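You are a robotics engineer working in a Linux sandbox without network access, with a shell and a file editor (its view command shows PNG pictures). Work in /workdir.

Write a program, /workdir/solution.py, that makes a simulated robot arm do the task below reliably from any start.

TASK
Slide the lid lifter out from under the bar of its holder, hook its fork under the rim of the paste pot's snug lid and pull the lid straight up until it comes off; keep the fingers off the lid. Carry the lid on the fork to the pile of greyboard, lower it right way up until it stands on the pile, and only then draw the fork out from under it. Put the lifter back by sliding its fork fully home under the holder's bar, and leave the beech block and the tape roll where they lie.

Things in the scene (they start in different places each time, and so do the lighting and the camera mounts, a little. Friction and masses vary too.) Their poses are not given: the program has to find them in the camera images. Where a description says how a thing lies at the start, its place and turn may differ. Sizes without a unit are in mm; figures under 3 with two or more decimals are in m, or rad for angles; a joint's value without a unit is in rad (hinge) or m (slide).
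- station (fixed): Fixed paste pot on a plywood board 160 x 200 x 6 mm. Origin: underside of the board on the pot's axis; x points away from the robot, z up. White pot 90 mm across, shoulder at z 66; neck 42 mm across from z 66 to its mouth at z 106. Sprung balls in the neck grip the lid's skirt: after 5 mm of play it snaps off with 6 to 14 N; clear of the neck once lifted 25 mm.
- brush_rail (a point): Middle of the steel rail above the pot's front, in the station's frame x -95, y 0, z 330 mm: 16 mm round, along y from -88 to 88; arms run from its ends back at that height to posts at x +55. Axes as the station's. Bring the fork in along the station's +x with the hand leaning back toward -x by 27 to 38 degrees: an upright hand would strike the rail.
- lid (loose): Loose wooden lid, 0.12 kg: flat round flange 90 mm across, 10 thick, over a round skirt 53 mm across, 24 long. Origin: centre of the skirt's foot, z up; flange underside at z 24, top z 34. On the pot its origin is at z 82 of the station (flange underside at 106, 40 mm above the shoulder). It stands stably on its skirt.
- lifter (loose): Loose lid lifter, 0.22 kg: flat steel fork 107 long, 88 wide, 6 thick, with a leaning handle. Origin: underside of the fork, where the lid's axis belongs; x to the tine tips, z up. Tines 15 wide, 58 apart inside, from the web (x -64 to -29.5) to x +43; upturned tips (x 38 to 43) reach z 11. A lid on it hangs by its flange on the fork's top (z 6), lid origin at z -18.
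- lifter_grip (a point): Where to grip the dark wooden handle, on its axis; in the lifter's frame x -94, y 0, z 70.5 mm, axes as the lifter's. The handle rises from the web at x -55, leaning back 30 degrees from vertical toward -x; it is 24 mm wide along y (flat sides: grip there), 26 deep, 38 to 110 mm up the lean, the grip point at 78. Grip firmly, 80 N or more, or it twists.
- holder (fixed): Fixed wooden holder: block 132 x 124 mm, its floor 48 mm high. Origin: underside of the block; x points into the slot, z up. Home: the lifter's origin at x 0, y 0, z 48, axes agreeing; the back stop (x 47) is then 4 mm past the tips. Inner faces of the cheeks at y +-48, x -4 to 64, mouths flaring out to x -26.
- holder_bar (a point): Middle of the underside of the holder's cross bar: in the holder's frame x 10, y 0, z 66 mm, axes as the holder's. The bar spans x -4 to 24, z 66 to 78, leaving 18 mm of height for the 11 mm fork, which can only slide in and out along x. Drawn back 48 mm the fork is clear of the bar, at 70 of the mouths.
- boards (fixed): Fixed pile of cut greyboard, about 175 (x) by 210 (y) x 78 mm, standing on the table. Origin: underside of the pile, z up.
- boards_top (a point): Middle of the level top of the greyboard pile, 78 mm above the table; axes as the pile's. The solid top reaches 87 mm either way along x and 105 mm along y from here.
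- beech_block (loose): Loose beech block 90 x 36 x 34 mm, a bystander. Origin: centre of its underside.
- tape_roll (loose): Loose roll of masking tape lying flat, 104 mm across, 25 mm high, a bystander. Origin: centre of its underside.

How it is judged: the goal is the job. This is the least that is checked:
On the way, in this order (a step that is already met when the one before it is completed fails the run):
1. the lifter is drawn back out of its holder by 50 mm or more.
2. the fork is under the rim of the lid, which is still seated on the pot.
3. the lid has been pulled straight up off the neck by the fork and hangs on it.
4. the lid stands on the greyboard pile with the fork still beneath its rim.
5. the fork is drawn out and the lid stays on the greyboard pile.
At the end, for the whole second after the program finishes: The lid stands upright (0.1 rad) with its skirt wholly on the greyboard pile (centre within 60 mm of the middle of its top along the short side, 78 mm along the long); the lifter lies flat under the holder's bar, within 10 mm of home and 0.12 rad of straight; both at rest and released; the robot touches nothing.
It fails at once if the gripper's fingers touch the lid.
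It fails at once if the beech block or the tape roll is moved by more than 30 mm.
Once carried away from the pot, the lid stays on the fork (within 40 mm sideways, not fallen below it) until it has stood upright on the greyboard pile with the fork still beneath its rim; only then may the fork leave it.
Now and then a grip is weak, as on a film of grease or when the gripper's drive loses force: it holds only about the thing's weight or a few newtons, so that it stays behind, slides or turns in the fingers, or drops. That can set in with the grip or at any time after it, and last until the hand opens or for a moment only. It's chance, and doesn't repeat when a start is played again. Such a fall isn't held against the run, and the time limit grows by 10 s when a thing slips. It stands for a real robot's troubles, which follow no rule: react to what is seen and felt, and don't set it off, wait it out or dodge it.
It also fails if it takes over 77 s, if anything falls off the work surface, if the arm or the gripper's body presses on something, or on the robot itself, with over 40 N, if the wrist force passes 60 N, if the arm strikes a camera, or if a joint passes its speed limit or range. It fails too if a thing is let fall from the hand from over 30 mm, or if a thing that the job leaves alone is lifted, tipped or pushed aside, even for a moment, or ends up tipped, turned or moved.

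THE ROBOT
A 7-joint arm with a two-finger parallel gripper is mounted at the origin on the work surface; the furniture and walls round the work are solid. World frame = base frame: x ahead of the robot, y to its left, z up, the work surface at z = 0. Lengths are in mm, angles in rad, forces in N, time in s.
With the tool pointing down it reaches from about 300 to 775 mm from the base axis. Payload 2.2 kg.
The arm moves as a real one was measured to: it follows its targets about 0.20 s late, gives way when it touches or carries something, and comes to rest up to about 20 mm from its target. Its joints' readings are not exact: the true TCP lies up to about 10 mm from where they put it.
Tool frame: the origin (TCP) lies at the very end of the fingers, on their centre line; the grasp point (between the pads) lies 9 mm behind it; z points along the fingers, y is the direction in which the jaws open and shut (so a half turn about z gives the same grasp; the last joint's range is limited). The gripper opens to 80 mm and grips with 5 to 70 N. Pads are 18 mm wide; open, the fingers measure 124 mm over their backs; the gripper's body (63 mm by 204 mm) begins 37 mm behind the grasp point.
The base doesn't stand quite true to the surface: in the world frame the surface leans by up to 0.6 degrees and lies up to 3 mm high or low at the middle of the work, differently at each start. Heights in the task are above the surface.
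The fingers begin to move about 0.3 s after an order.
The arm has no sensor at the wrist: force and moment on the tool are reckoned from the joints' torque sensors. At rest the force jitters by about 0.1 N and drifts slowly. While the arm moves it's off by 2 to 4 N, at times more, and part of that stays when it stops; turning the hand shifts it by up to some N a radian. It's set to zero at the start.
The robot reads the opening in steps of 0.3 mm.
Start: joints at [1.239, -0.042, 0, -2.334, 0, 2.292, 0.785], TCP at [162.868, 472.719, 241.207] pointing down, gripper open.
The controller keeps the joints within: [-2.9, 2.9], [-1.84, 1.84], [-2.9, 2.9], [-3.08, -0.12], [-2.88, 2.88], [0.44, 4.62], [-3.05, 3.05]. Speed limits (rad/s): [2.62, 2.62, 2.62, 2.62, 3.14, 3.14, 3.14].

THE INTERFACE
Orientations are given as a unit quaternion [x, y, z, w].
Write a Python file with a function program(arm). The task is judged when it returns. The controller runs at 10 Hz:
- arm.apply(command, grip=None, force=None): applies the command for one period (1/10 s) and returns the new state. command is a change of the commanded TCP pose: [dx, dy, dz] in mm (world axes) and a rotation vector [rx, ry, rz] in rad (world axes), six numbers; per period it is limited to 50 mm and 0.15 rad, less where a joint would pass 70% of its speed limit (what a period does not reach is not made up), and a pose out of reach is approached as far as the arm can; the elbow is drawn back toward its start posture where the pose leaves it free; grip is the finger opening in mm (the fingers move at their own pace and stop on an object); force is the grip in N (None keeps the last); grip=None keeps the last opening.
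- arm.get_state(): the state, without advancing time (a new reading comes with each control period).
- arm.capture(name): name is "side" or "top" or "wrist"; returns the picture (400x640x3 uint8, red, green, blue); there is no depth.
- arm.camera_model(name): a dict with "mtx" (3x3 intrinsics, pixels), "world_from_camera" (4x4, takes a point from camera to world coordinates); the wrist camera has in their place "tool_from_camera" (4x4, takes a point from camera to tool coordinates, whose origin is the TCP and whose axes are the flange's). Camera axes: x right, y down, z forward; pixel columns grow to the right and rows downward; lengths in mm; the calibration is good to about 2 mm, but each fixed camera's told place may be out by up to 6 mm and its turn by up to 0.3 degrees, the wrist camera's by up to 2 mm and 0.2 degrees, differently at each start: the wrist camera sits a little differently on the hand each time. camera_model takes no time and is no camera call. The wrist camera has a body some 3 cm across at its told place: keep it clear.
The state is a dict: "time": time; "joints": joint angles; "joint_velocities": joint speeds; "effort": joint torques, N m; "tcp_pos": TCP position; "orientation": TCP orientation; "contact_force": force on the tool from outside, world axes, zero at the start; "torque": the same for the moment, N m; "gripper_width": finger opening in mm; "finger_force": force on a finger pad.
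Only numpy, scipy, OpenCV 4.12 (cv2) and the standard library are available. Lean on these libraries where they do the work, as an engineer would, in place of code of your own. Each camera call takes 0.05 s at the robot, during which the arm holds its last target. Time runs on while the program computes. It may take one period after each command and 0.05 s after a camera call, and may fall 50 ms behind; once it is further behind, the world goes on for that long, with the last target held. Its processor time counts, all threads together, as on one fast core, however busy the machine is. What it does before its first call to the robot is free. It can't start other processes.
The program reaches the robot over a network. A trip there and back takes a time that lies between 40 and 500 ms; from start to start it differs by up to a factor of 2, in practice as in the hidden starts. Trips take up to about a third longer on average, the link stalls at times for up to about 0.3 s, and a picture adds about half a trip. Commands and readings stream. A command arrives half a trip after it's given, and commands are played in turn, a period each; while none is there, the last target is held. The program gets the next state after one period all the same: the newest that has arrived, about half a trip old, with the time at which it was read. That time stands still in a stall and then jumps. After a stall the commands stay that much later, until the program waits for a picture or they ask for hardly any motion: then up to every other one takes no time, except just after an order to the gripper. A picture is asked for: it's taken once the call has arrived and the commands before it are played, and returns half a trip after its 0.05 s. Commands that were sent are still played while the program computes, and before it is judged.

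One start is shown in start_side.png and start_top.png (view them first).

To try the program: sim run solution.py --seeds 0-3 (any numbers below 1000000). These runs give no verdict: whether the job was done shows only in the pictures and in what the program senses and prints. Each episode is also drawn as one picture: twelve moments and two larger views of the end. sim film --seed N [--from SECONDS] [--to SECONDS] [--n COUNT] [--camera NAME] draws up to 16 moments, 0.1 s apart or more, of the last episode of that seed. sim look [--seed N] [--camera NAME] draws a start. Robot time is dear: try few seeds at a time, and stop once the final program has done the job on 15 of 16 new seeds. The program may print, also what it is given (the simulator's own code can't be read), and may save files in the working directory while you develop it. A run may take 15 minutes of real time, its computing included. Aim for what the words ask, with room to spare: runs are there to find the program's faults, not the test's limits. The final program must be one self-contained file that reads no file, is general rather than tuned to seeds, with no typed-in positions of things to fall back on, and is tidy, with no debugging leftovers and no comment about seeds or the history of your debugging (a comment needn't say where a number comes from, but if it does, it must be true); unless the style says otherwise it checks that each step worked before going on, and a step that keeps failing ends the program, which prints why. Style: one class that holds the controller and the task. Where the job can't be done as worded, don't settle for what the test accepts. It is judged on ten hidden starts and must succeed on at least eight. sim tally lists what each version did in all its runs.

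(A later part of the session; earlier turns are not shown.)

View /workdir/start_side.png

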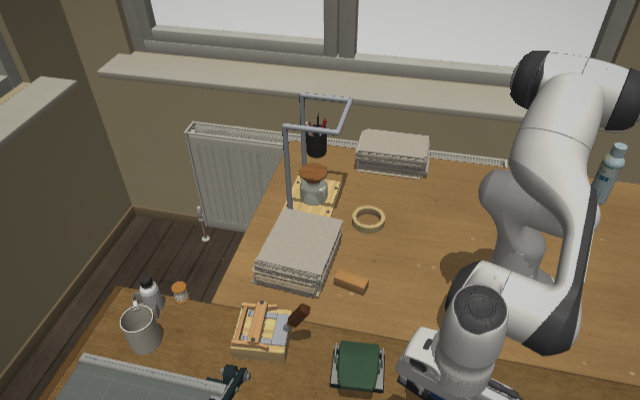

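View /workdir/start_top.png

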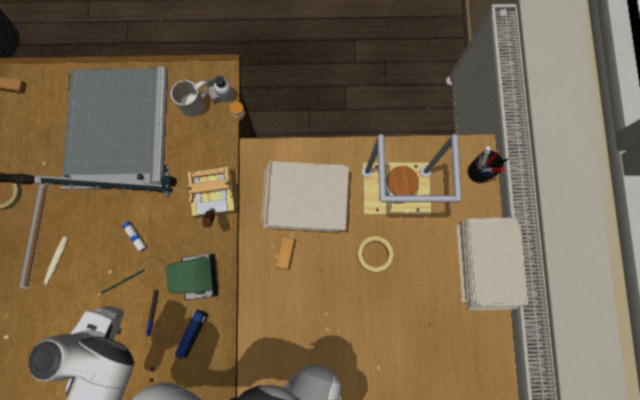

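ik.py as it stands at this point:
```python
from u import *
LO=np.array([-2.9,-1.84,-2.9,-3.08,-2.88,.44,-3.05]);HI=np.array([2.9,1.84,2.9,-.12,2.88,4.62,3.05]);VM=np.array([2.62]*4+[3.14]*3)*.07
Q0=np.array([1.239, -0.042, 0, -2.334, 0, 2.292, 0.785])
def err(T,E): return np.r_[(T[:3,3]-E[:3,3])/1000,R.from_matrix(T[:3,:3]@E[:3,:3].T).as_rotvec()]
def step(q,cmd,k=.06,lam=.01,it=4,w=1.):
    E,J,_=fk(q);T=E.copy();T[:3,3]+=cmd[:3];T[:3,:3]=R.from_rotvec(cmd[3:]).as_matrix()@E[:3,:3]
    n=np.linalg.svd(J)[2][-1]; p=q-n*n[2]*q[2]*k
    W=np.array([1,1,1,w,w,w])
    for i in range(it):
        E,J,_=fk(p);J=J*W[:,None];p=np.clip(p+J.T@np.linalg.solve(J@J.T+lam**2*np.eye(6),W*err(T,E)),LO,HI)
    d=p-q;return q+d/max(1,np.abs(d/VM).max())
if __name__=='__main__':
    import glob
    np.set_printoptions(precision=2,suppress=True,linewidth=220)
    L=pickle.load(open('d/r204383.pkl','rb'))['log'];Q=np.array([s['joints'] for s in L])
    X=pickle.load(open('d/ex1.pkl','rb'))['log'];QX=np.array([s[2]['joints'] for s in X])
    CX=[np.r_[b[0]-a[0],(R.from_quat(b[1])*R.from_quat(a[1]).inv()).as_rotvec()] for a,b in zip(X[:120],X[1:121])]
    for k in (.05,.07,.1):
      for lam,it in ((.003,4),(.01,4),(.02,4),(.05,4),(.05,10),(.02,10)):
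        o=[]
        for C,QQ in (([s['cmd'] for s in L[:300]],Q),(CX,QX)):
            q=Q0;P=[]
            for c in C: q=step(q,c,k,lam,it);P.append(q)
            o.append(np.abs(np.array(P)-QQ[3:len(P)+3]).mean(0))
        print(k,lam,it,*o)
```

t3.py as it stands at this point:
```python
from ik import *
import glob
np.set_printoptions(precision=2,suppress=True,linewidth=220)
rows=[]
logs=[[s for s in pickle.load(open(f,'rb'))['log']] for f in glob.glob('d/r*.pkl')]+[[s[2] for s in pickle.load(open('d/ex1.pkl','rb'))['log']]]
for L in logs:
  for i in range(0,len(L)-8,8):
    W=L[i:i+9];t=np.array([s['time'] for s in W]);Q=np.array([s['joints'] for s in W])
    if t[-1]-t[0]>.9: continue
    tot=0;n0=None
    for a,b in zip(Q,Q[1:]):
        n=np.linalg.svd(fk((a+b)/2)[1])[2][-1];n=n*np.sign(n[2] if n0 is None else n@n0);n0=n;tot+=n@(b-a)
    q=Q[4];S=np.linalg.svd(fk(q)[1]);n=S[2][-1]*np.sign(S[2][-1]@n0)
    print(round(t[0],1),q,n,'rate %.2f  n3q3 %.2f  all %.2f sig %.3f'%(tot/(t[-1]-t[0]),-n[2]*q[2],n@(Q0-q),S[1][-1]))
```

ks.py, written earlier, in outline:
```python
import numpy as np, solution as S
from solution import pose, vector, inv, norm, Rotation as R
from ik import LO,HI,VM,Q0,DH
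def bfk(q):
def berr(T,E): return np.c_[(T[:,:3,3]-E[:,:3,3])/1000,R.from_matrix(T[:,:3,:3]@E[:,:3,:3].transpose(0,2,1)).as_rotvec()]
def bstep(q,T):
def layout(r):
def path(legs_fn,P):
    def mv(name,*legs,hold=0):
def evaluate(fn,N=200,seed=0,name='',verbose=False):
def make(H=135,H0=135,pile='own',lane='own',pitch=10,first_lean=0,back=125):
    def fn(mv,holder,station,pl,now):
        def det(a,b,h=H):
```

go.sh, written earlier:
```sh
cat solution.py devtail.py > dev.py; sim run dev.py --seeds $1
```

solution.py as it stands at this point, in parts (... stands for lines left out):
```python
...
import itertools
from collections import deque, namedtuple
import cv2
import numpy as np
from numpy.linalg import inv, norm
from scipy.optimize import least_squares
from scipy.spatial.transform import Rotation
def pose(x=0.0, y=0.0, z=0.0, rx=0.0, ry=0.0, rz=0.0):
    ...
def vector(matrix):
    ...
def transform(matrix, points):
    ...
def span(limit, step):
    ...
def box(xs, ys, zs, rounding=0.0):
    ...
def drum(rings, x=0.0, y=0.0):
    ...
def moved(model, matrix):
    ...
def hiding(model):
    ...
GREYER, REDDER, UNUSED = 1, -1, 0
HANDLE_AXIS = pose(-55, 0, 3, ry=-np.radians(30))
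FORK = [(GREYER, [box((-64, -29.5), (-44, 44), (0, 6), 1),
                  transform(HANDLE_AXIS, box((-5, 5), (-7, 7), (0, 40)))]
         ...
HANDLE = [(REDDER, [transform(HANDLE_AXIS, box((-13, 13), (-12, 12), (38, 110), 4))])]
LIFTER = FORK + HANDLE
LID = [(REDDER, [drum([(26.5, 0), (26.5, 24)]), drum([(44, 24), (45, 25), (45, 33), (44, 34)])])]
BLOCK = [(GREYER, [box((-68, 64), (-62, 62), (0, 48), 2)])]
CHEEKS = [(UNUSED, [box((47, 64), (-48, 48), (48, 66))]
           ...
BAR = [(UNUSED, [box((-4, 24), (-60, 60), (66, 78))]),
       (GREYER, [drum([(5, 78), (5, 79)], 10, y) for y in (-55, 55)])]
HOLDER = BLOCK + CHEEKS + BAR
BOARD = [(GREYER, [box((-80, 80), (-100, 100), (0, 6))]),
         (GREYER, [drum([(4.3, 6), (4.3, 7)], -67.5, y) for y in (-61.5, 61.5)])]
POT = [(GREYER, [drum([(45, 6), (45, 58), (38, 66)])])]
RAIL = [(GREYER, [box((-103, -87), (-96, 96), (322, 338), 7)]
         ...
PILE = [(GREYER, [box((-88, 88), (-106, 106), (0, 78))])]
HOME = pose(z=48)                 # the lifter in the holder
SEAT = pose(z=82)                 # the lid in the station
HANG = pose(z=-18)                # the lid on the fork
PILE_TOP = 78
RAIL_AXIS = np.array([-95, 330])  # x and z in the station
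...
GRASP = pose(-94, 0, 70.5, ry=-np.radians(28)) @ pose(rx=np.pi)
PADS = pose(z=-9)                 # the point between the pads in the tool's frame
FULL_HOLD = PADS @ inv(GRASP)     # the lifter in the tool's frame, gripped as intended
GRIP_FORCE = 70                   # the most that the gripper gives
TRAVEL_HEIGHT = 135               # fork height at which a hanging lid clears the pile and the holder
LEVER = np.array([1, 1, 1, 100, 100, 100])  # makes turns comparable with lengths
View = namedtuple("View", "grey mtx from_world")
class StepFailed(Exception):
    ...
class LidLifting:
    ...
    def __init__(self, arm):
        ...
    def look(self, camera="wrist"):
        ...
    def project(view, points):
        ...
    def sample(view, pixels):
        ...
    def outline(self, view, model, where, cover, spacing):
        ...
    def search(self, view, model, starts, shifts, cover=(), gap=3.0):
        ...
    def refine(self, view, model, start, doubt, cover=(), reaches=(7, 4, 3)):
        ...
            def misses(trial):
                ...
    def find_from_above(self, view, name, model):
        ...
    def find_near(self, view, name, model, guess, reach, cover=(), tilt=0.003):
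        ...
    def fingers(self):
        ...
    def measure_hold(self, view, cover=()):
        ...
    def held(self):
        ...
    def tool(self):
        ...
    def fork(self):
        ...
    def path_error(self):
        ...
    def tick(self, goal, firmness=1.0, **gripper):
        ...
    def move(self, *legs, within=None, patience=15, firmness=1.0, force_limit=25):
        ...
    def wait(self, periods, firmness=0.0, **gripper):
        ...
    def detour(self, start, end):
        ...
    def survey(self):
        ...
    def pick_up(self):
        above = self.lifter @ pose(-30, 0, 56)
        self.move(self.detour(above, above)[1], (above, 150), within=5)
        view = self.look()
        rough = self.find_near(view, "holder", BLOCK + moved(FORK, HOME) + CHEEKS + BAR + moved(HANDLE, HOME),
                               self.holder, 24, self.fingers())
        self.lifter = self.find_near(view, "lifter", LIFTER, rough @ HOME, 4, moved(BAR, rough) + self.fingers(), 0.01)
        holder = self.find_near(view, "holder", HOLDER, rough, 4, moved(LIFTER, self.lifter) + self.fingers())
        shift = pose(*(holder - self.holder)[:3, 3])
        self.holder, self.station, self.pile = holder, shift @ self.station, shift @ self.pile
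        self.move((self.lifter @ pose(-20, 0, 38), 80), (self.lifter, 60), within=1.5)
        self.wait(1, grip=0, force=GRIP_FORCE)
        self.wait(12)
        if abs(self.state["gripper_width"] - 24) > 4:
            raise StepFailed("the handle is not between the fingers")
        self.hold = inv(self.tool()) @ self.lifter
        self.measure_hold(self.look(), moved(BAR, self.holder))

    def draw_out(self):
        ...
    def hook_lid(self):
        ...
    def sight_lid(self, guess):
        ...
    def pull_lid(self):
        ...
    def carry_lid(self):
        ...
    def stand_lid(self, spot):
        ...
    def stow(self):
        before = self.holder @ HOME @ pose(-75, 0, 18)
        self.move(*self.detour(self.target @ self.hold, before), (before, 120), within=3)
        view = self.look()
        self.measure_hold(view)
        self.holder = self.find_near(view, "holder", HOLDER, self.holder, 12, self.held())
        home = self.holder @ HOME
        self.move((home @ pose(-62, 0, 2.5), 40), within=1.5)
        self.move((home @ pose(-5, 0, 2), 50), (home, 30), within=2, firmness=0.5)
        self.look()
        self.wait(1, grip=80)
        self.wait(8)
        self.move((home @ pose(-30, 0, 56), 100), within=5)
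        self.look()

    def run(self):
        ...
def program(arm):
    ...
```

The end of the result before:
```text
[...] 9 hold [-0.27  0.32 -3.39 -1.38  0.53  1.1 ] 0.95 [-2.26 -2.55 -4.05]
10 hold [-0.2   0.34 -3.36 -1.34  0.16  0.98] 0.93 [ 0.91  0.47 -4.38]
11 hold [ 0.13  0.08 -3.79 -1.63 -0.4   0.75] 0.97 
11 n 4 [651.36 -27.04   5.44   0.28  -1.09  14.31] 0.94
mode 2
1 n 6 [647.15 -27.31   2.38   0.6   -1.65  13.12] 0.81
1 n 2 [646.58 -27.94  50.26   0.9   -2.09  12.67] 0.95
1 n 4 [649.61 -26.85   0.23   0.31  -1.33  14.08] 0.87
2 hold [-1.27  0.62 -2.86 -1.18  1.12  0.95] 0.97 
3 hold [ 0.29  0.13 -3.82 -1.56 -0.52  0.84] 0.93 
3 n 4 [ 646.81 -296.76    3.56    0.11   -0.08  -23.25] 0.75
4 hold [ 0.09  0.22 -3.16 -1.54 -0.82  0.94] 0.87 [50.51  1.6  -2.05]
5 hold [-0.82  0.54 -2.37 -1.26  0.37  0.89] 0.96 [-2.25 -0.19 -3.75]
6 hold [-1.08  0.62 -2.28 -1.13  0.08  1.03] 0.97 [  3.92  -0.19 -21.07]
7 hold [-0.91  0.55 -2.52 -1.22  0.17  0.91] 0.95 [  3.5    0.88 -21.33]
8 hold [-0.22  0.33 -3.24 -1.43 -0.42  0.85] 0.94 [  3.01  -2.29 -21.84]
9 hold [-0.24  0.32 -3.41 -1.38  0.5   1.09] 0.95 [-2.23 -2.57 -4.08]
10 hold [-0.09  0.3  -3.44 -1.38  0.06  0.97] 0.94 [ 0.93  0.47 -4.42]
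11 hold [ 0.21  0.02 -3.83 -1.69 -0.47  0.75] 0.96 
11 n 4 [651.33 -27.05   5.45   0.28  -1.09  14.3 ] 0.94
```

```bash
cd /workdir; cat > zoom.py <<'E'
import sys,pickle
from solution import *
def zoom(f,i,box,k=4):
    p=pickle.load(open(f,'rb'))['pics'][i];o=LidLifting.__new__(LidLifting);o.state=p['state'];m=p['model']
    v=View(np.zeros((400,640),np.float32),m['mtx'],inv(o.tool()@m['tool_from_camera']))
    im=cv2.resize(p['im'][...,::-1],None,fx=k,fy=k,interpolation=cv2.INTER_CUBIC)
    for j,(model,st,w,cov,q) in enumerate(p['fits']):
        pts,_=o.outline(v,model,w,cov,4.)
        for u in o.project(v,transform(w,pts)): cv2.circle(im,tuple(np.round((u+.5)*k-.5).astype(int)),1,[(0,255,0),(255,0,0),(0,0,255)][j%3],-1)
    return im[box[0]*k:box[1]*k,box[2]*k:box[3]*k]
if __name__=='__main__':
    cv2.imwrite('a.png',np.hstack([zoom('d/r204383.pkl',i,(0,400,240,460),3) for i in (3,7,11)]))
E
python3 zoom.py
```

View /workdir/a.png

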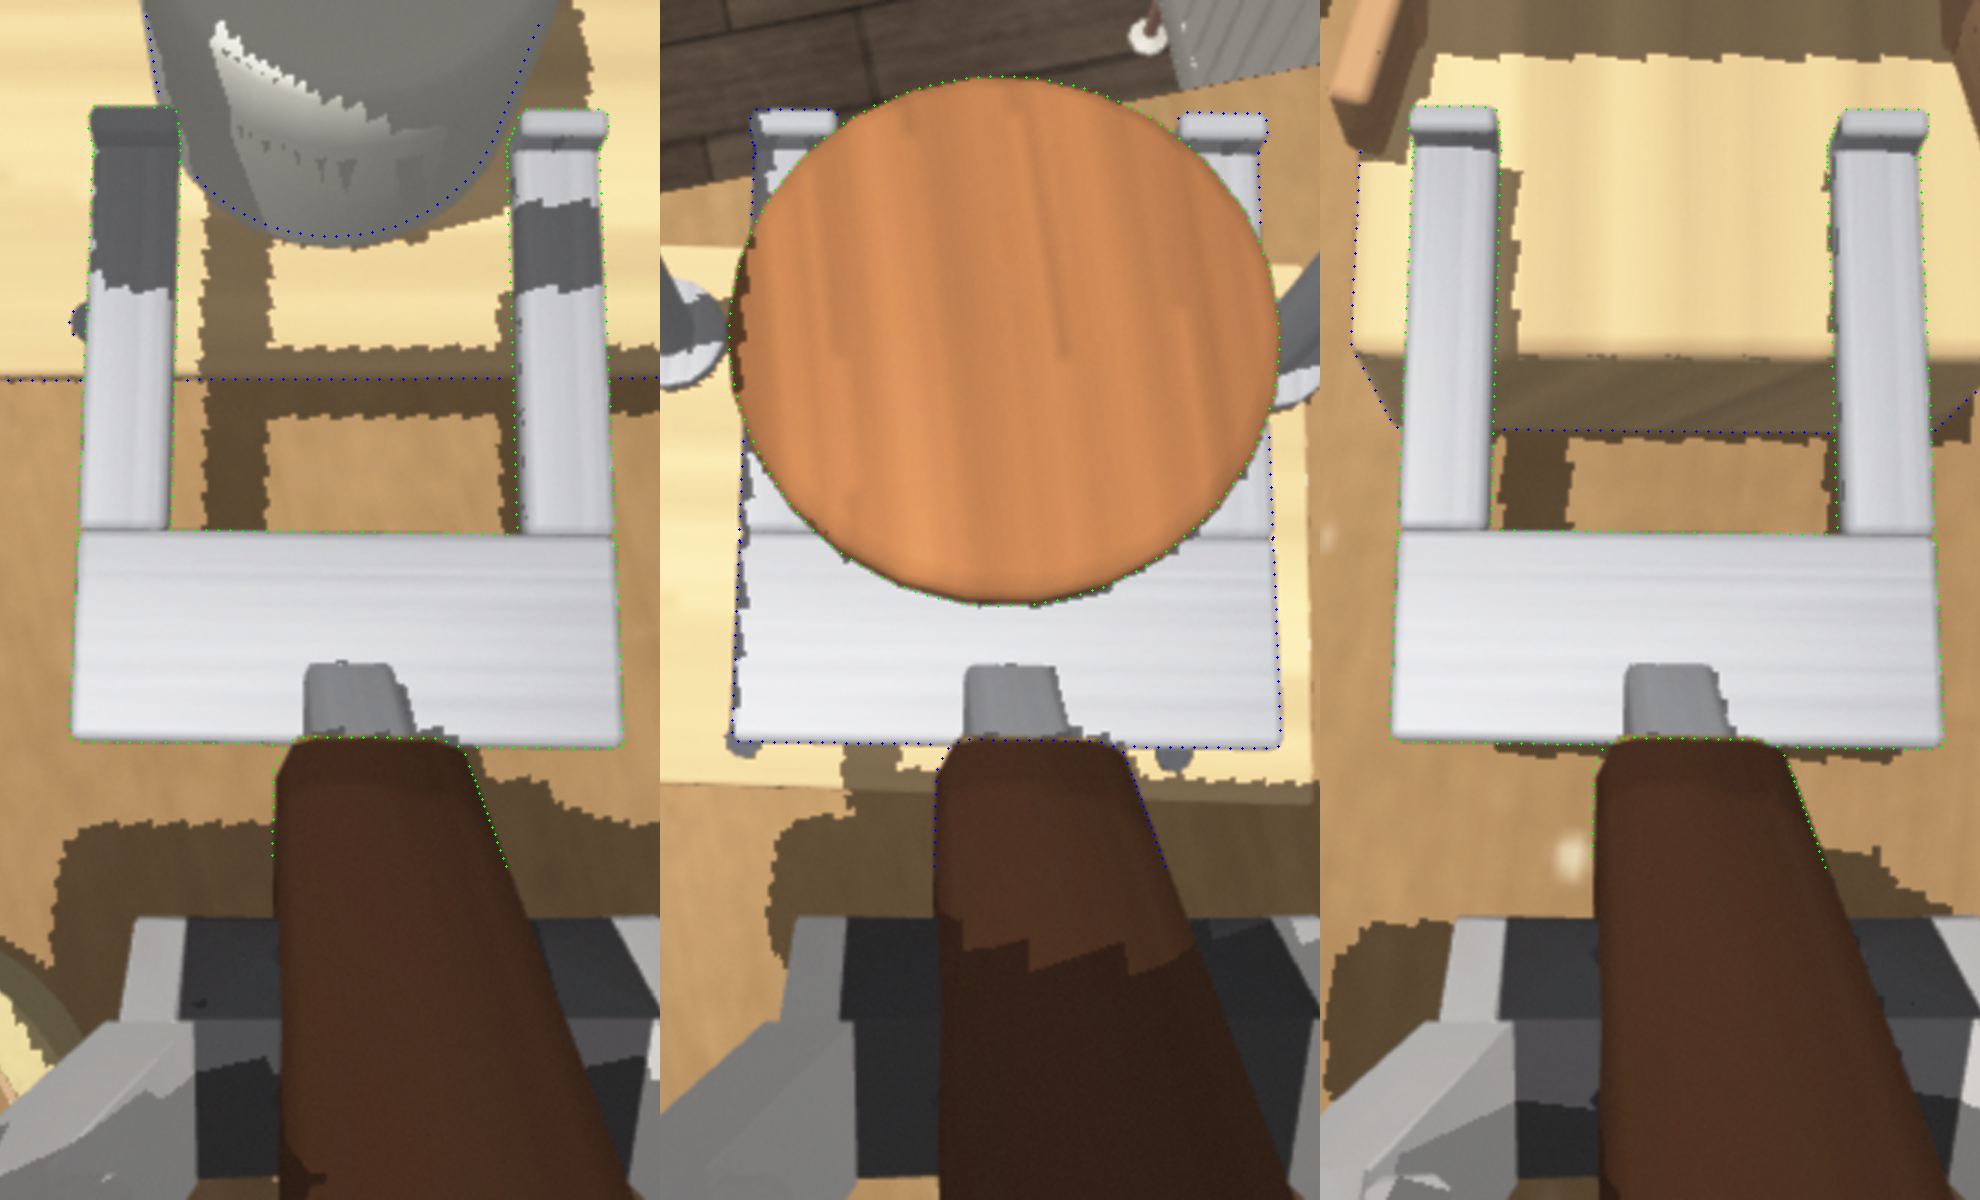

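```bash
cd /workdir; python3 - <<'E'
s=open('solution.py').read()
s=s.replace("self.move(self.detour(above, above)[1], (above, 150), within=5)","self.move((pose(430, 330, 200, rz=0.6) @ pose(ry=0.3), 250), (pose(z=60) @ self.detour(above, above)[1][0], 250), (above, 150), within=5)")
s=s.replace("(home @ pose(-5, 0, 2), 50), (home, 30)","(home @ pose(-8, 0, 2), 50), (home @ pose(-4), 30)")
open('solution.py','w').write(s)
E
sh go.sh 1-3; for f in $(ls -t d/r*.txt|head -3); do echo $f; cat $f; done
```

```text
seed 1: ran (51.4 s, 0.82 s of it while the program computed)
  peaks (forces smoothed over 0.04 s; joint_speed as a share of its limit): {'wrist_N': 10.18, 'joint_speed': 0.71}
  printed:
    d/r208034 []
seed 2: ran (50.9 s, 0.8 s of it while the program computed)
  peaks (forces smoothed over 0.04 s; joint_speed as a share of its limit): {'wrist_N': 9.56, 'joint_speed': 0.7}
  printed:
    d/r208058 []
seed 3: stopped at 49.86 s: the arm or the gripper's body pressed on something with over 40 N (arm wrist1 on station_c16) (49.86 s, 0.92 s of it while the program computed)
  peaks (forces smoothed over 0.04 s; joint_speed as a share of its limit): {'wrist_N': 15.18, 'joint_speed': 0.7}
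seed 1 drawn, picture: /workdir/pics/film_6_1.png
seed 2 drawn, picture: /workdir/pics/film_6_2.png
seed 3 drawn, picture: /workdir/pics/film_6_3.png
3 run
d/r208058.txt
  0.0 SURVEY
  0.2 PICK_UP
  5.9   moved err [-4.0 -1.5 1.0 | 0.005 0.009 -0.005] F [-3.2 -2.   1.2] q [ 0.13  0.13 -1.02  3.03]
  6.2    holder [654.1 -25.7 4.2 | 0.002 -0.009 -0.256] d [-1.3 2.1 4.2 | 0.003 -0.008 0.020] q 0.71 in fork  
  6.2    lifter [654.2 -26.2 52.3 | 0.006 -0.024 -0.261] d [0.6 -0.3 0.1 | 0.005 -0.015 -0.005] q 0.90 in fork  
  6.2    holder [658.0 -26.5 -0.3 | 0.002 -0.011 -0.266] d [4.0 0.3 -4.5 | -0.000 -0.002 -0.010] q 0.76 in fork  
  8.6   moved err [0.3 0.4 1.3 | 0.001 -0.002 -0.002] F [-2.3 -2.3 -0.7] q [ 0.36 -0.18 -1.47  3.14]
 10.2    hold [-3.8 -0.0 -1.2 | -0.002 0.003 0.007] q 0.91
 10.2 DRAW_OUT
 12.1   moved err [12.4 5.4 -18.2 | 0.014 0.018 0.008] F [-2.2 -2.2 -3.3] q [ 0.23 -0.16 -1.63  3.12]
 12.1 HOOK_LID
 15.1   moved err [0.9 0.0 0.4 | -0.011 0.002 -0.008] F [-3.5  0.  -2.5] q [ 0.16  0.19 -1.07  2.71]
 15.3    hold [-2.1 -0.5 -2.4 | -0.008 -0.014 0.005] q 0.89
 15.3    pot [626.4 253.7 5.8 | 0.003 -0.001 -0.201] d [-0.1 3.3 6.1 | 0.003 -0.001 0.005] q 0.73 in fork  
 16.7   moved err [-0.2 -0.0 -1.2 | 0.004 -0.003 -0.005] F [-2.2 -1.6 -2.5] q [ 0.22  0.03 -1.09  2.77]
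 17.0    lid [619.3 252.8 88.5 | 0.003 -0.001 -0.210] d [-6.7 -2.0 0.7 | 0.000 0.000 -0.009] q 0.98 in fork [53.4 -3.5 -1.4 | -0.001 0.005 -0.010] z/st 82.7
 17.0    hold [-2.3 -0.6 -1.8 | -0.010 -0.017 0.004] q 0.82
 18.7   moved err [-0.8 0.2 -0.7 | -0.002 -0.002 0.004] F [-2.3 -1.8 -1.9] q [ 0.3  -0.08 -0.98  2.81]
 18.9    lid [619.1 252.3 86.1 | 0.005 -0.001 -0.201] d [-0.1 -0.6 -2.4 | 0.002 0.000 0.009] q 1.00 in fork [-1.4 -1.6 -4.3 | 0.004 0.002 0.004] z/st 79.6
 18.9    hold [-3.4 -0.2 -0.7 | -0.006 -0.001 0.004] q 0.92
 18.9 PULL_LID
 21.1   moved err [2.8 3.0 -19.3 | 0.003 -0.001 0.008] F [-1.4 -0.5 -7.6] q [ 0.25 -0.14 -0.82  2.79]
 21.9    lid [619.3 252.3 91.5 | 0.006 0.003 -0.194] d [0.1 -2.8 -4.7 | 0.000 0.002 0.007] q 0.99 in fork [0.8 -2.5 -22.7 | 0.001 0.001 0.008] z/st 84.9
 21.9    hold [-3.3 -0.1 -1.0 | -0.005 -0.011 0.003] q 0.93
 24.1   moved err [-2.8 -3.1 0.1 | -0.010 0.004 0.005] F [-3.1 -1.1 -0.8] q [ 0.19 -0.14 -0.78  2.73]
 24.3    lid [620.2 249.6 115.7 | -0.006 0.005 -0.200] d [4.5 0.5 -2.9 | 0.001 0.001 0.004] q 1.00 in fork [2.1 -1.7 -21.0 | 0.000 0.003 0.003] z/st 109.2
 24.3    hold [-3.3 -0.1 -0.9 | -0.005 -0.005 0.004] q 0.95
 24.3 CARRY_LID
 26.9   moved err [33.4 2.7 -0.3 | 0.019 -0.094 -0.010] F [-2.5 -2.1 -3.1] q [ 0.07 -0.17 -1.14  2.71]
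 32.2   moved err [4.2 -3.9 -1.1 | -0.001 -0.001 -0.008] F [-2.2 -0.2 -3.5] q [-0.5  -2.2  -0.52  2.94]
 32.6    lid [611.4 -342.0 95.2 | -0.000 0.001 -0.119] d [1.1 -1.2 -3.5 | 0.001 0.002 0.001] q 1.00 in fork [3.9 -1.7 -22.0 | 0.002 0.001 -0.003] z/st 90.6
 32.6    hold [-2.8 -0.5 -1.5 | -0.008 -0.012 0.004] q 0.92
 32.6 STAND_LID
 34.3   moved err [-0.8 1.5 -0.6 | 0.003 0.002 -0.004] F [-1.1 -2.8 -3.1] q [-0.55 -2.3  -0.61  3.01]
 34.6    lid [604.7 -337.5 75.3 | 0.003 0.002 -0.119] d [-0.9 -3.0 -1.8 | 0.000 -0.000 -0.003] q 1.00 in fork [-1.8 -1.7 -11.6 | 0.001 0.002 -0.001] z/st 70.8
 34.6    hold [-2.9 -0.5 -1.4 | -0.008 -0.008 0.004] q 0.92
 35.4   moved err [0.0 0.6 0.8 | 0.002 0.000 -0.001] F [-1.2 -3.4 -3.8] q [-0.55 -2.31 -0.61  3.01]
 35.7    lid [604.9 -337.1 74.9 | 0.003 0.001 -0.111] d [0.2 0.5 -0.4 | 0.000 -0.000 0.008] q 1.00 in fork [0.2 -0.1 -7.0 | -0.003 -0.001 0.009] z/st 70.4
 35.7    hold [-2.8 -0.6 -1.5 | -0.008 -0.008 0.005] q 0.91
 37.6   moved err [22.2 0.6 2.1 | 0.005 -0.003 0.002] F [-3.1 -1.3 -0.9] q [-0.47 -2.11 -0.56  3.09]
 37.6 STOW
 42.1   moved err [2.5 1.2 -3.8 | -0.005 -0.003 0.011] F [-3.4 -1.2 -2.9] q [-0.33  2.18 -0.57  3.37]
 42.4    hold [-2.3 -0.7 -2.2 | -0.010 -0.013 0.004] q 0.94
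 42.4    holder [655.5 -25.6 1.5 | 0.002 -0.011 -0.258] d [-2.6 0.2 1.8 | -0.000 0.000 0.008] q 0.88 in fork  
 44.2   moved err [-0.6 0.3 1.0 | -0.001 0.000 0.001] F [-2.  -2.1 -2.2] q [-0.38  2.23 -0.65  3.4 ]
 46.2   moved err [-0.1 1.1 0.1 | 0.011 -0.004 -0.004] F [-1.9 -2.3 -2.5] q [-0.42  2.56 -0.72  3.32]
 49.3   moved err [-0.8 -1.8 -3.9 | -0.004 0.000 -0.003] F [-2.7 -0.4 -1.4] q [-0.22  2.32 -0.35  3.22]
 49.5 END
d/r208034.txt
  0.0 SURVEY
  0.1 PICK_UP
  6.9   moved err [-3.4 -1.7 1.9 | -0.003 0.003 0.002] F [-6.7  2.1 -2. ] q [-0.32 -2.27 -0.06  3.07]
  7.0    holder [648.5 -269.1 -0.8 | -0.001 -0.008 -0.038] d [11.3 -6.9 -0.8 | -0.000 -0.008 0.020] q 0.67 in fork  
  7.0    lifter [648.1 -269.7 47.4 | -0.007 -0.011 -0.040] d [0.0 -0.7 0.2 | -0.006 -0.003 -0.002] q 0.82 in fork  
  7.0    holder [651.5 -268.6 -1.8 | -0.001 -0.009 -0.047] d [3.0 0.6 -1.0 | -0.000 -0.001 -0.009] q 0.82 in fork  
  9.1   moved err [0.3 0.4 1.3 | 0.005 0.001 0.002] F [-7.9  1.1 -1.4] q [-0.53 -2.59 -0.2   3.15]
 10.6    hold [-3.6 -1.7 -2.2 | -0.011 0.009 0.003] q 0.89
 10.6 DRAW_OUT
 12.5   moved err [16.5 2.8 -13.5 | 0.018 -0.003 -0.005] F [-7.2  1.5 -2.6] q [-0.44 -2.36 -0.11  3.19]
 12.5 HOOK_LID
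 15.2   moved err [-0.2 0.9 2.4 | 0.005 -0.001 -0.003] F [-6.4 -1.  -3.6] q [-0.26 -1.6   0.18  3.23]
 15.3    hold [-1.8 -2.3 -3.4 | -0.014 -0.010 0.003] q 0.83
 15.3    pot [632.2 -38.5 2.4 | 0.002 -0.001 0.232] d [-2.0 1.3 4.2 | 0.002 -0.001 0.010] q 0.84 in fork  
 17.4   moved err [-0.7 -0.8 0.4 | -0.004 -0.002 -0.004] F [-6.7  0.5 -3.6] q [-0.28 -1.91  0.25  3.24]
 17.5    lid [626.8 -37.7 84.1 | 0.002 -0.000 0.219] d [-5.0 2.2 -0.2 | -0.000 0.000 -0.013] q 1.00 in fork [55.1 2.8 -3.9 | 0.003 0.003 -0.009] z/st 81.8
 17.5    hold [-1.9 -2.2 -3.0 | -0.016 -0.012 -0.001] q 0.77
 19.3   moved err [0.1 0.2 0.2 | 0.002 -0.006 -0.001] F [-5.4 -1.2 -4. ] q [-0.3  -2.29  0.26  3.2 ]
 19.5    lid [626.3 -38.7 80.8 | 0.001 -0.001 0.217] d [-0.7 -0.9 -3.3 | -0.001 -0.000 -0.002] q 1.00 in fork [-2.0 -0.7 -5.9 | -0.003 0.004 -0.000] z/st 78.7
 19.5    hold [-3.2 -1.7 -1.6 | -0.009 0.004 0.005] q 0.89
 19.5 PULL_LID
 21.7   moved err [-2.4 1.6 -15.3 | 0.014 0.008 0.005] F [-6.3 -0.9 -8.3] q [-0.25 -2.07  0.02  3.09]
 22.3    lid [628.4 -38.7 99.3 | -0.003 0.008 0.224] d [2.1 -3.0 -0.4 | -0.001 0.002 -0.001] q 0.96 in fork [1.6 -1.8 -20.6 | 0.006 0.004 0.000] z/st 97.2
 22.3    hold [-3.0 -1.8 -1.9 | -0.008 0.003 0.007] q 0.87
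 23.6   moved err [0.6 0.2 1.2 | -0.004 -0.003 0.002] F [-4.8  1.5 -4.7] q [-0.23 -1.92 -0.08  3.06]
 23.8    lid [627.6 -37.7 111.4 | -0.003 -0.003 0.228] d [0.1 -0.2 -3.9 | -0.000 0.001 0.007] q 1.00 in fork [0.5 -0.6 -21.5 | 0.000 -0.000 0.006] z/st 109.3
 23.8    hold [-3.1 -1.8 -1.9 | -0.008 -0.000 0.007] q 0.91
 23.8 CARRY_LID
 26.4   moved err [17.2 -0.6 6.7 | -0.003 -0.069 0.014] F [-5.1  0.6 -6.2] q [-0.33 -1.16 -0.01  3.2 ]
 29.7   moved err [-2.8 1.6 0.7 | 0.004 0.002 -0.003] F [-6.4  0.9 -5. ] q [-0.27  2.04 -0.04  3.07]
 29.9    lid [578.1 250.3 94.9 | 0.004 0.003 0.024] d [3.2 -3.9 -4.0 | -0.000 0.001 0.005] q 1.00 in fork [0.7 -0.6 -21.3 | 0.002 0.001 0.006] z/st 92.3
 29.9    hold [-3.0 -1.8 -2.3 | -0.012 -0.003 0.003] q 0.91
 29.9 STAND_LID
 32.6   moved err [2.4 1.2 1.2 | -0.007 -0.003 0.005] F [-8.9  0.3 -3.9] q [-0.35  2.26  0.07  3.15]
 32.7    lid [578.0 251.9 76.8 | -0.006 -0.003 0.043] d [-2.1 -1.6 -0.6 | 0.001 -0.000 0.016] q 1.00 in fork [-2.2 -1.7 -9.7 | 0.001 0.001 0.016] z/st 74.2
 32.7    hold [-2.9 -1.9 -2.3 | -0.013 -0.001 0.002] q 0.90
 34.7   moved err [1.0 -0.4 -0.6 | -0.004 -0.005 -0.001] F [-8.3 -0.1 -3.9] q [-0.34  2.29 -0.02  3.17]
 34.9    lid [577.6 252.3 76.9 | -0.005 -0.003 0.049] d [-0.5 0.3 0.1 | 0.001 0.000 0.006] q 1.00 in fork [-1.0 0.3 -6.2 | 0.003 0.005 0.007] z/st 74.3
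 34.9    hold [-2.8 -1.9 -2.3 | -0.013 -0.000 0.002] q 0.91
 36.9   moved err [8.6 1.7 1.3 | 0.005 0.001 0.002] F [-6.5 -1.5 -3.2] q [-0.29  1.71 -0.07  3.23]
 36.9 STOW
 41.9   moved err [2.1 -1.8 -0.9 | -0.003 -0.001 0.000] F [-7.6  1.  -2.7] q [-0.41 -2.35  0.08  3.19]
 42.3    hold [-2.3 -2.1 -3.1 | -0.014 -0.004 0.004] q 0.91
 42.3    holder [649.9 -269.7 1.6 | -0.001 -0.009 -0.048] d [-1.5 -1.2 3.4 | -0.000 0.000 -0.001] q 0.98 in fork  
 43.6   moved err [-0.8 -0.1 0.8 | 0.005 -0.002 -0.005] F [-6.2  1.8 -5.1] q [-0.45 -2.4   0.12  3.21]
 46.8   moved err [2.5 0.3 1.0 | -0.006 -0.004 -0.002] F [-7.2  0.1 -2.5] q [-0.52 -2.6   0.02  3.16]
 49.8   moved err [-0.8 1.8 -3.6 | 0.001 0.002 0.003] F [-6.  -1.  -1.4] q [-0.4  -2.32 -0.14  3.07]
 50.1 END
d/r204383.txt
  0.0 SURVEY
  0.2 PICK_UP
  5.7   moved err [-0.3 0.3 3.4 | -0.022 -0.002 0.014] F [ 4.  -6.1  2.3] q [-0.16 -2.33 -0.06  3.19]
  6.0    holder [646.5 -27.5 2.6 | 0.003 -0.010 0.131] d [0.2 2.2 2.6 | 0.003 -0.010 0.010] q 0.78 in fork  
  6.0    lifter [646.6 -27.9 50.3 | 0.009 -0.020 0.127] d [0.5 -0.3 -0.3 | 0.005 -0.011 -0.004] q 0.90 in fork  
  6.0    holder [649.7 -26.8 0.3 | 0.003 -0.011 0.142] d [3.2 0.3 -2.3 | -0.000 -0.002 0.010] q 0.86 in fork  
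  8.7   moved err [-0.2 -1.4 0.3 | 0.000 0.002 0.000] F [ 5.  -4.6  3.7] q [-0.38 -2.62  0.35  3.32]
 10.2    hold [-1.7 0.7 -2.7 | -0.010 0.016 0.010] q 0.91
 10.2 DRAW_OUT
 12.2   moved err [15.7 3.6 -14.8 | 0.019 0.002 -0.006] F [ 4.1 -4.5 -0.2] q [-0.31 -2.18  0.52  3.35]
 12.2 HOOK_LID
 15.4   moved err [-1.3 -1.9 1.2 | 0.005 0.003 -0.000] F [ 4.3 -9.  -0. ] q [-0.22 -2.28  0.21  3.21]
 15.7    hold [0.2 0.1 -3.8 | -0.016 -0.004 0.008] q 0.93
 15.7    pot [646.8 -296.7 3.7 | 0.001 -0.000 -0.234] d [4.1 -1.0 3.4 | 0.001 -0.000 0.016] q 0.76 in fork  
 18.4   moved err [2.5 -2.8 -1.0 | 0.000 -0.002 -0.003] F [ 4.4 -8.7 -0.2] q [-0.31 -2.53  0.05  3.19]
 18.7    lid [640.4 -296.0 85.7 | 0.001 -0.000 -0.213] d [-6.3 -0.7 -0.0 | 0.000 0.000 0.021] q 1.00 in fork [50.7 1.4 -3.5 | -0.002 0.004 0.024] z/st 82.0
 18.7    hold [-0.1 0.2 -3.0 | -0.016 -0.007 0.009] q 0.91
 21.2   moved err [-0.9 0.7 -0.9 | -0.003 0.002 -0.001] F [ 4.7 -7.2  1. ] q [-0.42 -2.61 -0.27  3.11]
 21.4    lid [638.9 -297.5 83.5 | 0.001 -0.002 -0.216] d [-1.2 -1.7 -2.2 | 0.001 -0.001 -0.003] q 1.00 in fork [-1.8 -0.2 -3.8 | 0.006 -0.004 -0.002] z/st 79.8
 21.4    hold [-1.1 0.6 -2.2 | -0.013 0.006 0.009] q 0.96
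 21.4 PULL_LID
 23.6   moved err [-3.1 1.2 -18.9 | 0.006 0.015 0.004] F [ 6.8 -8.6 -6.3] q [-0.42 -2.37 -0.53  2.98]
 24.5    lid [640.5 -297.2 100.8 | 0.001 0.014 -0.193] d [4.4 -1.9 3.1 | 0.000 0.001 0.016] q 0.99 in fork [3.6 -0.1 -21.7 | 0.011 0.010 0.018] z/st 97.1
 24.5    hold [-1.3 0.7 -2.2 | -0.011 0.003 0.010] q 0.96
 25.4   moved err [-0.6 -0.8 0.0 | -0.006 0.004 -0.001] F [ 4.5 -7.  -1.7] q [-0.44 -2.22 -0.67  2.92]
 25.6    lid [643.7 -296.5 112.3 | -0.004 0.005 -0.221] d [4.0 1.2 -3.4 | 0.001 0.001 -0.007] q 1.00 in fork [3.7 0.9 -21.0 | -0.002 0.001 -0.007] z/st 108.6
 25.6    hold [-1.2 0.6 -2.3 | -0.012 0.004 0.009] q 0.95
 25.6 CARRY_LID
 28.2   moved err [28.8 5.6 12.8 | 0.002 -0.120 0.010] F [ 4.4 -6.3 -1.5] q [-0.28 -1.96 -0.69  3.25]
 32.9   moved err [7.5 2.9 -2.1 | -0.015 -0.005 0.012] F [ 2.8 -6.9  0.5] q [ 0.19  0.17 -0.98  2.81]
 33.2    lid [612.4 207.8 100.2 | -0.015 -0.002 -0.148] d [2.1 -4.2 1.9 | 0.001 0.001 0.009] q 1.00 in fork [2.8 -2.4 -21.7 | -0.003 0.005 0.018] z/st 96.2
 33.2    hold [-0.5 0.4 -3.0 | -0.014 -0.002 0.008] q 0.91
 33.2 STAND_LID
 35.4   moved err [1.1 0.5 0.9 | -0.001 -0.001 -0.000] F [ 3.9 -8.1  1.6] q [ 0.24 -0.05 -1.07  2.89]
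 35.8    lid [603.8 210.1 84.8 | 0.002 -0.002 -0.174] d [-0.2 -1.2 5.7 | 0.003 -0.001 -0.004] q 0.98 in fork [-1.6 -2.7 -3.2 | 0.001 0.003 -0.004] z/st 80.8
 35.8    hold [-0.4 0.3 -3.3 | -0.015 0.006 0.011] q 0.94
 37.9   moved err [1.4 0.6 -1.7 | 0.002 -0.002 -0.002] F [ 4.6 -8.5  2.8] q [ 0.24 -0.13 -1.01  2.91]
 38.2    lid [604.2 210.0 85.0 | 0.004 -0.002 -0.159] d [0.3 -0.0 0.2 | 0.002 -0.001 0.015] q 1.00 in fork [0.8 0.5 -4.9 | 0.001 0.000 0.017] z/st 81.0
 38.2    hold [-0.3 0.3 -3.3 | -0.014 0.003 0.009] q 0.93
 40.1   moved err [18.8 1.4 -2.6 | 0.013 0.012 0.007] F [ 4.6 -6.7 -1.6] q [ 0.08 -0.15 -1.18  2.9 ]
 40.1 STOW
 44.0   moved err [-1.7 -0.3 -0.5 | -0.014 0.003 0.001] F [ 4.8 -6.9  0.8] q [-0.26 -2.24  0.25  3.37]
 44.4    hold [0.0 0.0 -3.8 | -0.017 -0.003 0.008] q 0.95
 44.4    holder [651.3 -27.0 5.4 | 0.003 -0.011 0.143] d [1.7 -0.4 5.2 | -0.000 0.000 0.001] q 0.94 in fork  
 45.8   moved err [-0.1 0.9 0.3 | 0.008 -0.005 0.003] F [ 3.5 -5.3  1. ] q [-0.36 -2.23  0.49  3.39]
 49.1   moved err [-3.3 -0.9 -0.4 | -0.008 0.002 0.002] F [-12.2  -6.5  11.6] q [-0.39 -2.58  0.52  3.3 ]
 52.2   moved err [-1.0 1.5 -2.2 | 0.003 0.000 0.004] F [ 4.2 -5.8 -0.3] q [-0.21 -2.22  0.26  3.2 ]
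 52.5 END
```

View /workdir/pics/film_6_3.png

```bash
cd /workdir; cat > t3.py <<'E'
from ik import *
import glob
np.set_printoptions(precision=2,suppress=True,linewidth=220)
logs=[[s for s in pickle.load(open(f,'rb'))['log']] for f in glob.glob('d/r*.pkl')]+[[s[2] for s in pickle.load(open('d/ex1.pkl','rb'))['log']]]
A=[];y=[];QQ=[]
for L in logs:
  for i in range(0,len(L)-8,4):
    W=L[i:i+9];t=np.array([s['time'] for s in W]);Q=np.array([s['joints'] for s in W])
    if t[-1]-t[0]>.9 or np.abs(Q[-1]-Q[0]).max()>.45: continue
    tot=0;n0=None;a_=0
    for a,b in zip(Q,Q[1:]):
        q=(a+b)/2;n=np.linalg.svd(fk(q)[1])[2][-1];n=n*np.sign(n[2] if n0 is None else n@n0);n0=n;tot+=n@(b-a);a_=a_+n*(Q0-q)/8
    A.append(a_);y.append(tot/(t[-1]-t[0]));QQ.append(q)
A,y,QQ=map(np.array,(A,y,QQ))
from scipy.optimize import least_squares
for nm,m in (('all',y==y),('good',abs(QQ[:,2])<1),('flip',abs(QQ[:,2])>1)):
    r=least_squares(lambda k:A[m]@k-y[m],np.zeros(7),loss='soft_l1',f_scale=.03);print(nm,m.sum(),r.x,np.median(abs(r.fun)),np.median(abs(y[m])))
E
OMP_NUM_THREADS=1 python3 t3.py
```

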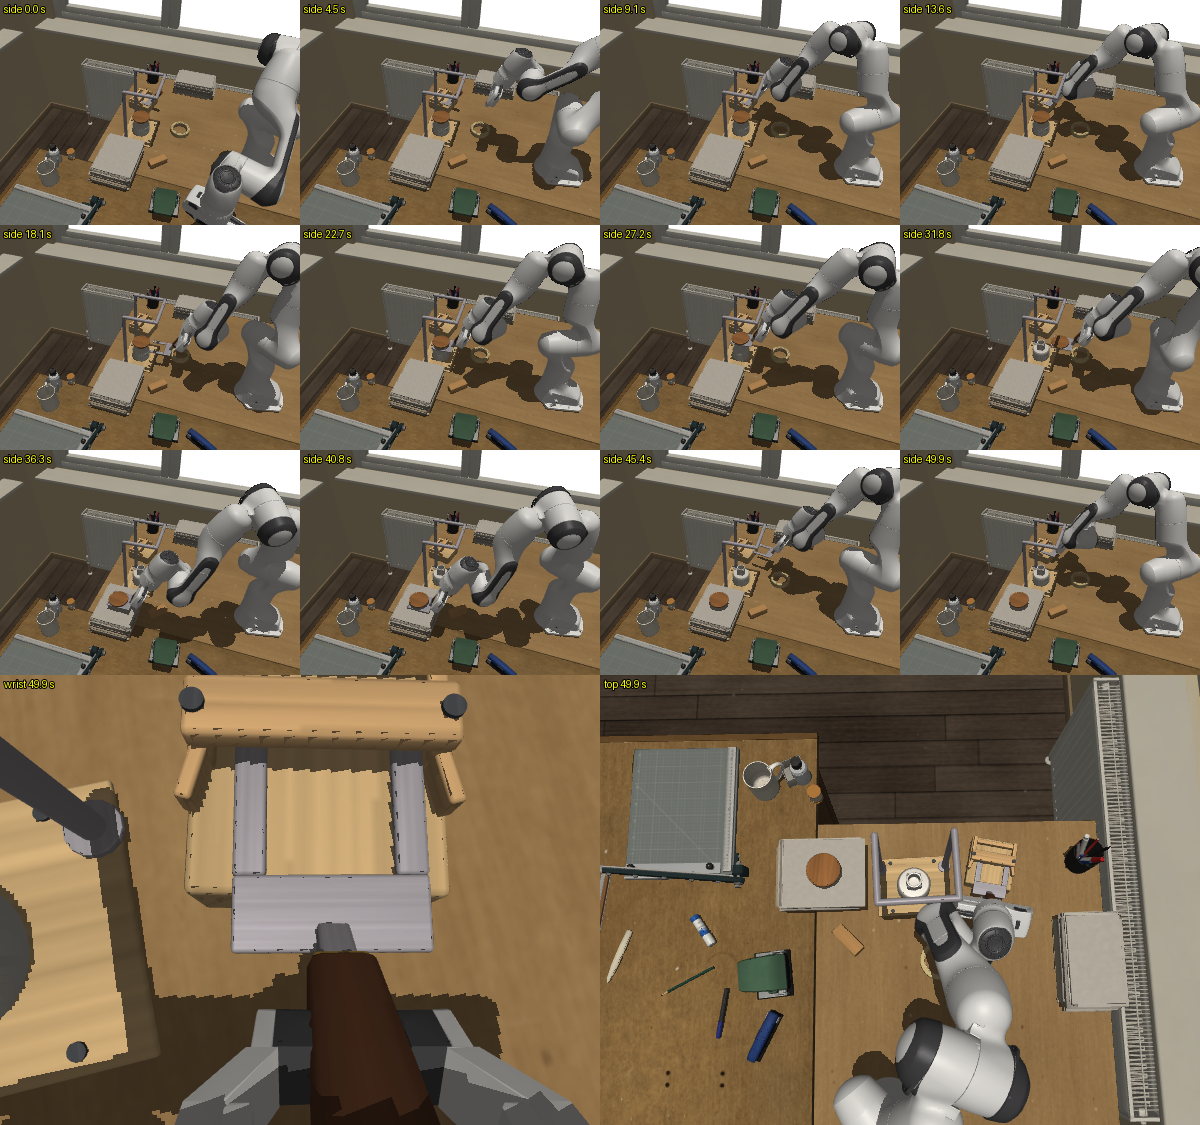

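```text
all 253 [-0.02  0.23  0.58  3.61  0.65  0.73  0.  ] 0.01864006399334748 0.06832885768245917
good 96 [-0.02  2.2   0.6   2.61 -0.99 -1.68  1.05] 0.012767895102823123 0.07717226500527569
flip 157 [-0.07  0.39  0.63  2.66  0.65  0.58  0.  ] 0.02036312806092319 0.06436268308409916
```

```bash
cd /workdir; cat >> t3.py <<'E'
for cols in ([[2]],[[2],[4]],[[1,2,3,4,5]],[[1,2,3,4,5],[0],[6]],[[1,2,4,5],[3]],[[2,4],[3],[1],[5]]):
    B=np.stack([A[:,c].sum(1) for c in cols],1);r=least_squares(lambda k:B@k-y,np.zeros(len(cols)),loss='soft_l1',f_scale=.03);print(cols,r.x,np.median(abs(r.fun)).round(4),np.percentile(abs(r.fun),90).round(3))
E
OMP_NUM_THREADS=1 python3 t3.py
cat > t5.py <<'E'
from ks import *
import pickle,glob
logs=[pickle.load(open(f,'rb'))['log'] for f in sorted(glob.glob('d/r*.pkl'))]
H=60;q0=[];C=[];QQ=[]
for L in logs:
    Q=np.array([s['joints'] for s in L]);c=np.array([s['cmd'] for s in L])
    for i in range(0,len(L)-H-4,15): q0.append(Q[i+2] if i else Q0);C.append(c[i:i+H]);QQ.append(Q[i+3:i+3+H])
q0,C,QQ=map(np.array,(q0,C,QQ))
def run(w,lam=.01,it=4,avoid=0,zone=.3):
    q=q0.copy();e=[]
    for t in range(H):
        E,J,_=bfk(q);T=E.copy();T[:,:3,3]+=C[:,t,:3];T[:,:3,:3]=R.from_rotvec(C[:,t,3:]).as_matrix()@E[:,:3,:3]
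        g=(Q0-q)*w+avoid*(np.maximum(LO+zone-q,0)-np.maximum(q-HI+zone,0))
        n=np.linalg.svd(J)[2][:,-1];p=q+n*(n*g).sum(1)[:,None]
        for i in range(it):
            E,J,_=bfk(p);Jt=J.transpose(0,2,1);p=np.clip(p+(Jt@np.linalg.solve(J@Jt+lam**2*np.eye(6),berr(T,E)[...,None]))[...,0],LO,HI)
        d=p-q;q=q+d/np.maximum(1,np.abs(d/VM).max(1))[:,None];e.append(norm(q-QQ[:,t],axis=1))
    e=np.mean(e[-15:],0);return np.percentile(e,[25,50,75,90])
for w in ([0,0,1,0,0,0,0],[0,0,1,0,1,0,0],[0,1,1,1,1,1,0],[0,1,1,0,1,1,0],[0,1,1,5,1,1,0]):
    for k in (.05,.06,.07,.08):
        print(w,k,run(np.array(w)*k),run(np.array(w)*k,avoid=.3))
E
OMP_NUM_THREADS=1 python3 t5.py
```

```text
all 253 [-0.02  0.23  0.58  3.61  0.65  0.73  0.  ] 0.01864006399334748 0.06832885768245917
good 96 [-0.02  2.2   0.6   2.61 -0.99 -1.68  1.05] 0.012767895102823123 0.07717226500527569
flip 157 [-0.07  0.39  0.63  2.66  0.65  0.58  0.  ] 0.02036312806092319 0.06436268308409916
[[2]] [0.27] 0.0569 0.154
[[2], [4]] [0.54 0.47] 0.0248 0.084
[[1, 2, 3, 4, 5]] [0.57] 0.0181 0.068
[[1, 2, 3, 4, 5], [0], [6]] [ 0.58 -0.   -0.  ] 0.0182 0.066
[[1, 2, 4, 5], [3]] [0.58 2.36] 0.0181 0.061
[[2, 4], [3], [1], [5]] [0.59 2.34 0.54 0.61] 0.0177 0.066
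[0, 0, 1, 0, 0, 0, 0] 0.05 [0.17 0.28 0.44 1.47] [0.17 0.28 0.46 1.47]
[0, 0, 1, 0, 0, 0, 0] 0.06 [0.18 0.28 0.56 1.65] [0.19 0.27 0.53 1.65]
[0, 0, 1, 0, 0, 0, 0] 0.07 [0.2  0.28 0.71 1.92] [0.19 0.28 0.69 1.92]
[0, 0, 1, 0, 0, 0, 0] 0.08 [0.21 0.28 1.16 2.21] [0.21 0.28 1.18 2.15]
[0, 0, 1, 0, 1, 0, 0] 0.05 [0.11 0.17 0.26 0.4 ] [0.1  0.17 0.26 0.4 ]
[0, 0, 1, 0, 1, 0, 0] 0.06 [0.11 0.19 0.28 0.43] [0.1  0.19 0.27 0.43]
[0, 0, 1, 0, 1, 0, 0] 0.07 [0.11 0.19 0.31 0.82] [0.11 0.19 0.3  0.62]
[0, 0, 1, 0, 1, 0, 0] 0.08 [0.13 0.23 0.32 0.91] [0.13 0.23 0.34 0.92]
[0, 1, 1, 1, 1, 1, 0] 0.05 [0.1  0.15 0.24 0.36] [0.1  0.15 0.24 0.36]
[0, 1, 1, 1, 1, 1, 0] 0.06 [0.09 0.15 0.26 0.4 ] [0.09 0.15 0.25 0.38]
[0, 1, 1, 1, 1, 1, 0] 0.07 [0.1  0.18 0.28 0.5 ] [0.1  0.18 0.3  0.57]
[0, 1, 1, 1, 1, 1, 0] 0.08 [0.11 0.19 0.34 0.75] [0.11 0.19 0.34 0.67]
[0, 1, 1, 0, 1, 1, 0] 0.05 [0.1  0.15 0.24 0.37] [0.1  0.15 0.24 0.37]
[0, 1, 1, 0, 1, 1, 0] 0.06 [0.09 0.16 0.27 0.4 ] [0.09 0.16 0.27 0.4 ]
[0, 1, 1, 0, 1, 1, 0] 0.07 [0.1  0.16 0.27 0.45] [0.1  0.16 0.27 0.46]
[0, 1, 1, 0, 1, 1, 0] 0.08 [0.11 0.18 0.27 0.55] [0.11 0.18 0.29 0.55]
[0, 1, 1, 5, 1, 1, 0] 0.05 [0.1  0.15 0.25 0.43] [0.1  0.15 0.24 0.41]
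[0, 1, 1, 5, 1, 1, 0] 0.06 [0.09 0.16 0.25 0.4 ] [0.09 0.16 0.25 0.4 ]
[0, 1, 1, 5, 1, 1, 0] 0.07 [0.1  0.17 0.3  0.49] [0.1  0.17 0.3  0.49]
[0, 1, 1, 5, 1, 1, 0] 0.08 [0.12 0.18 0.32 0.53] [0.12 0.19 0.33 0.53]
```

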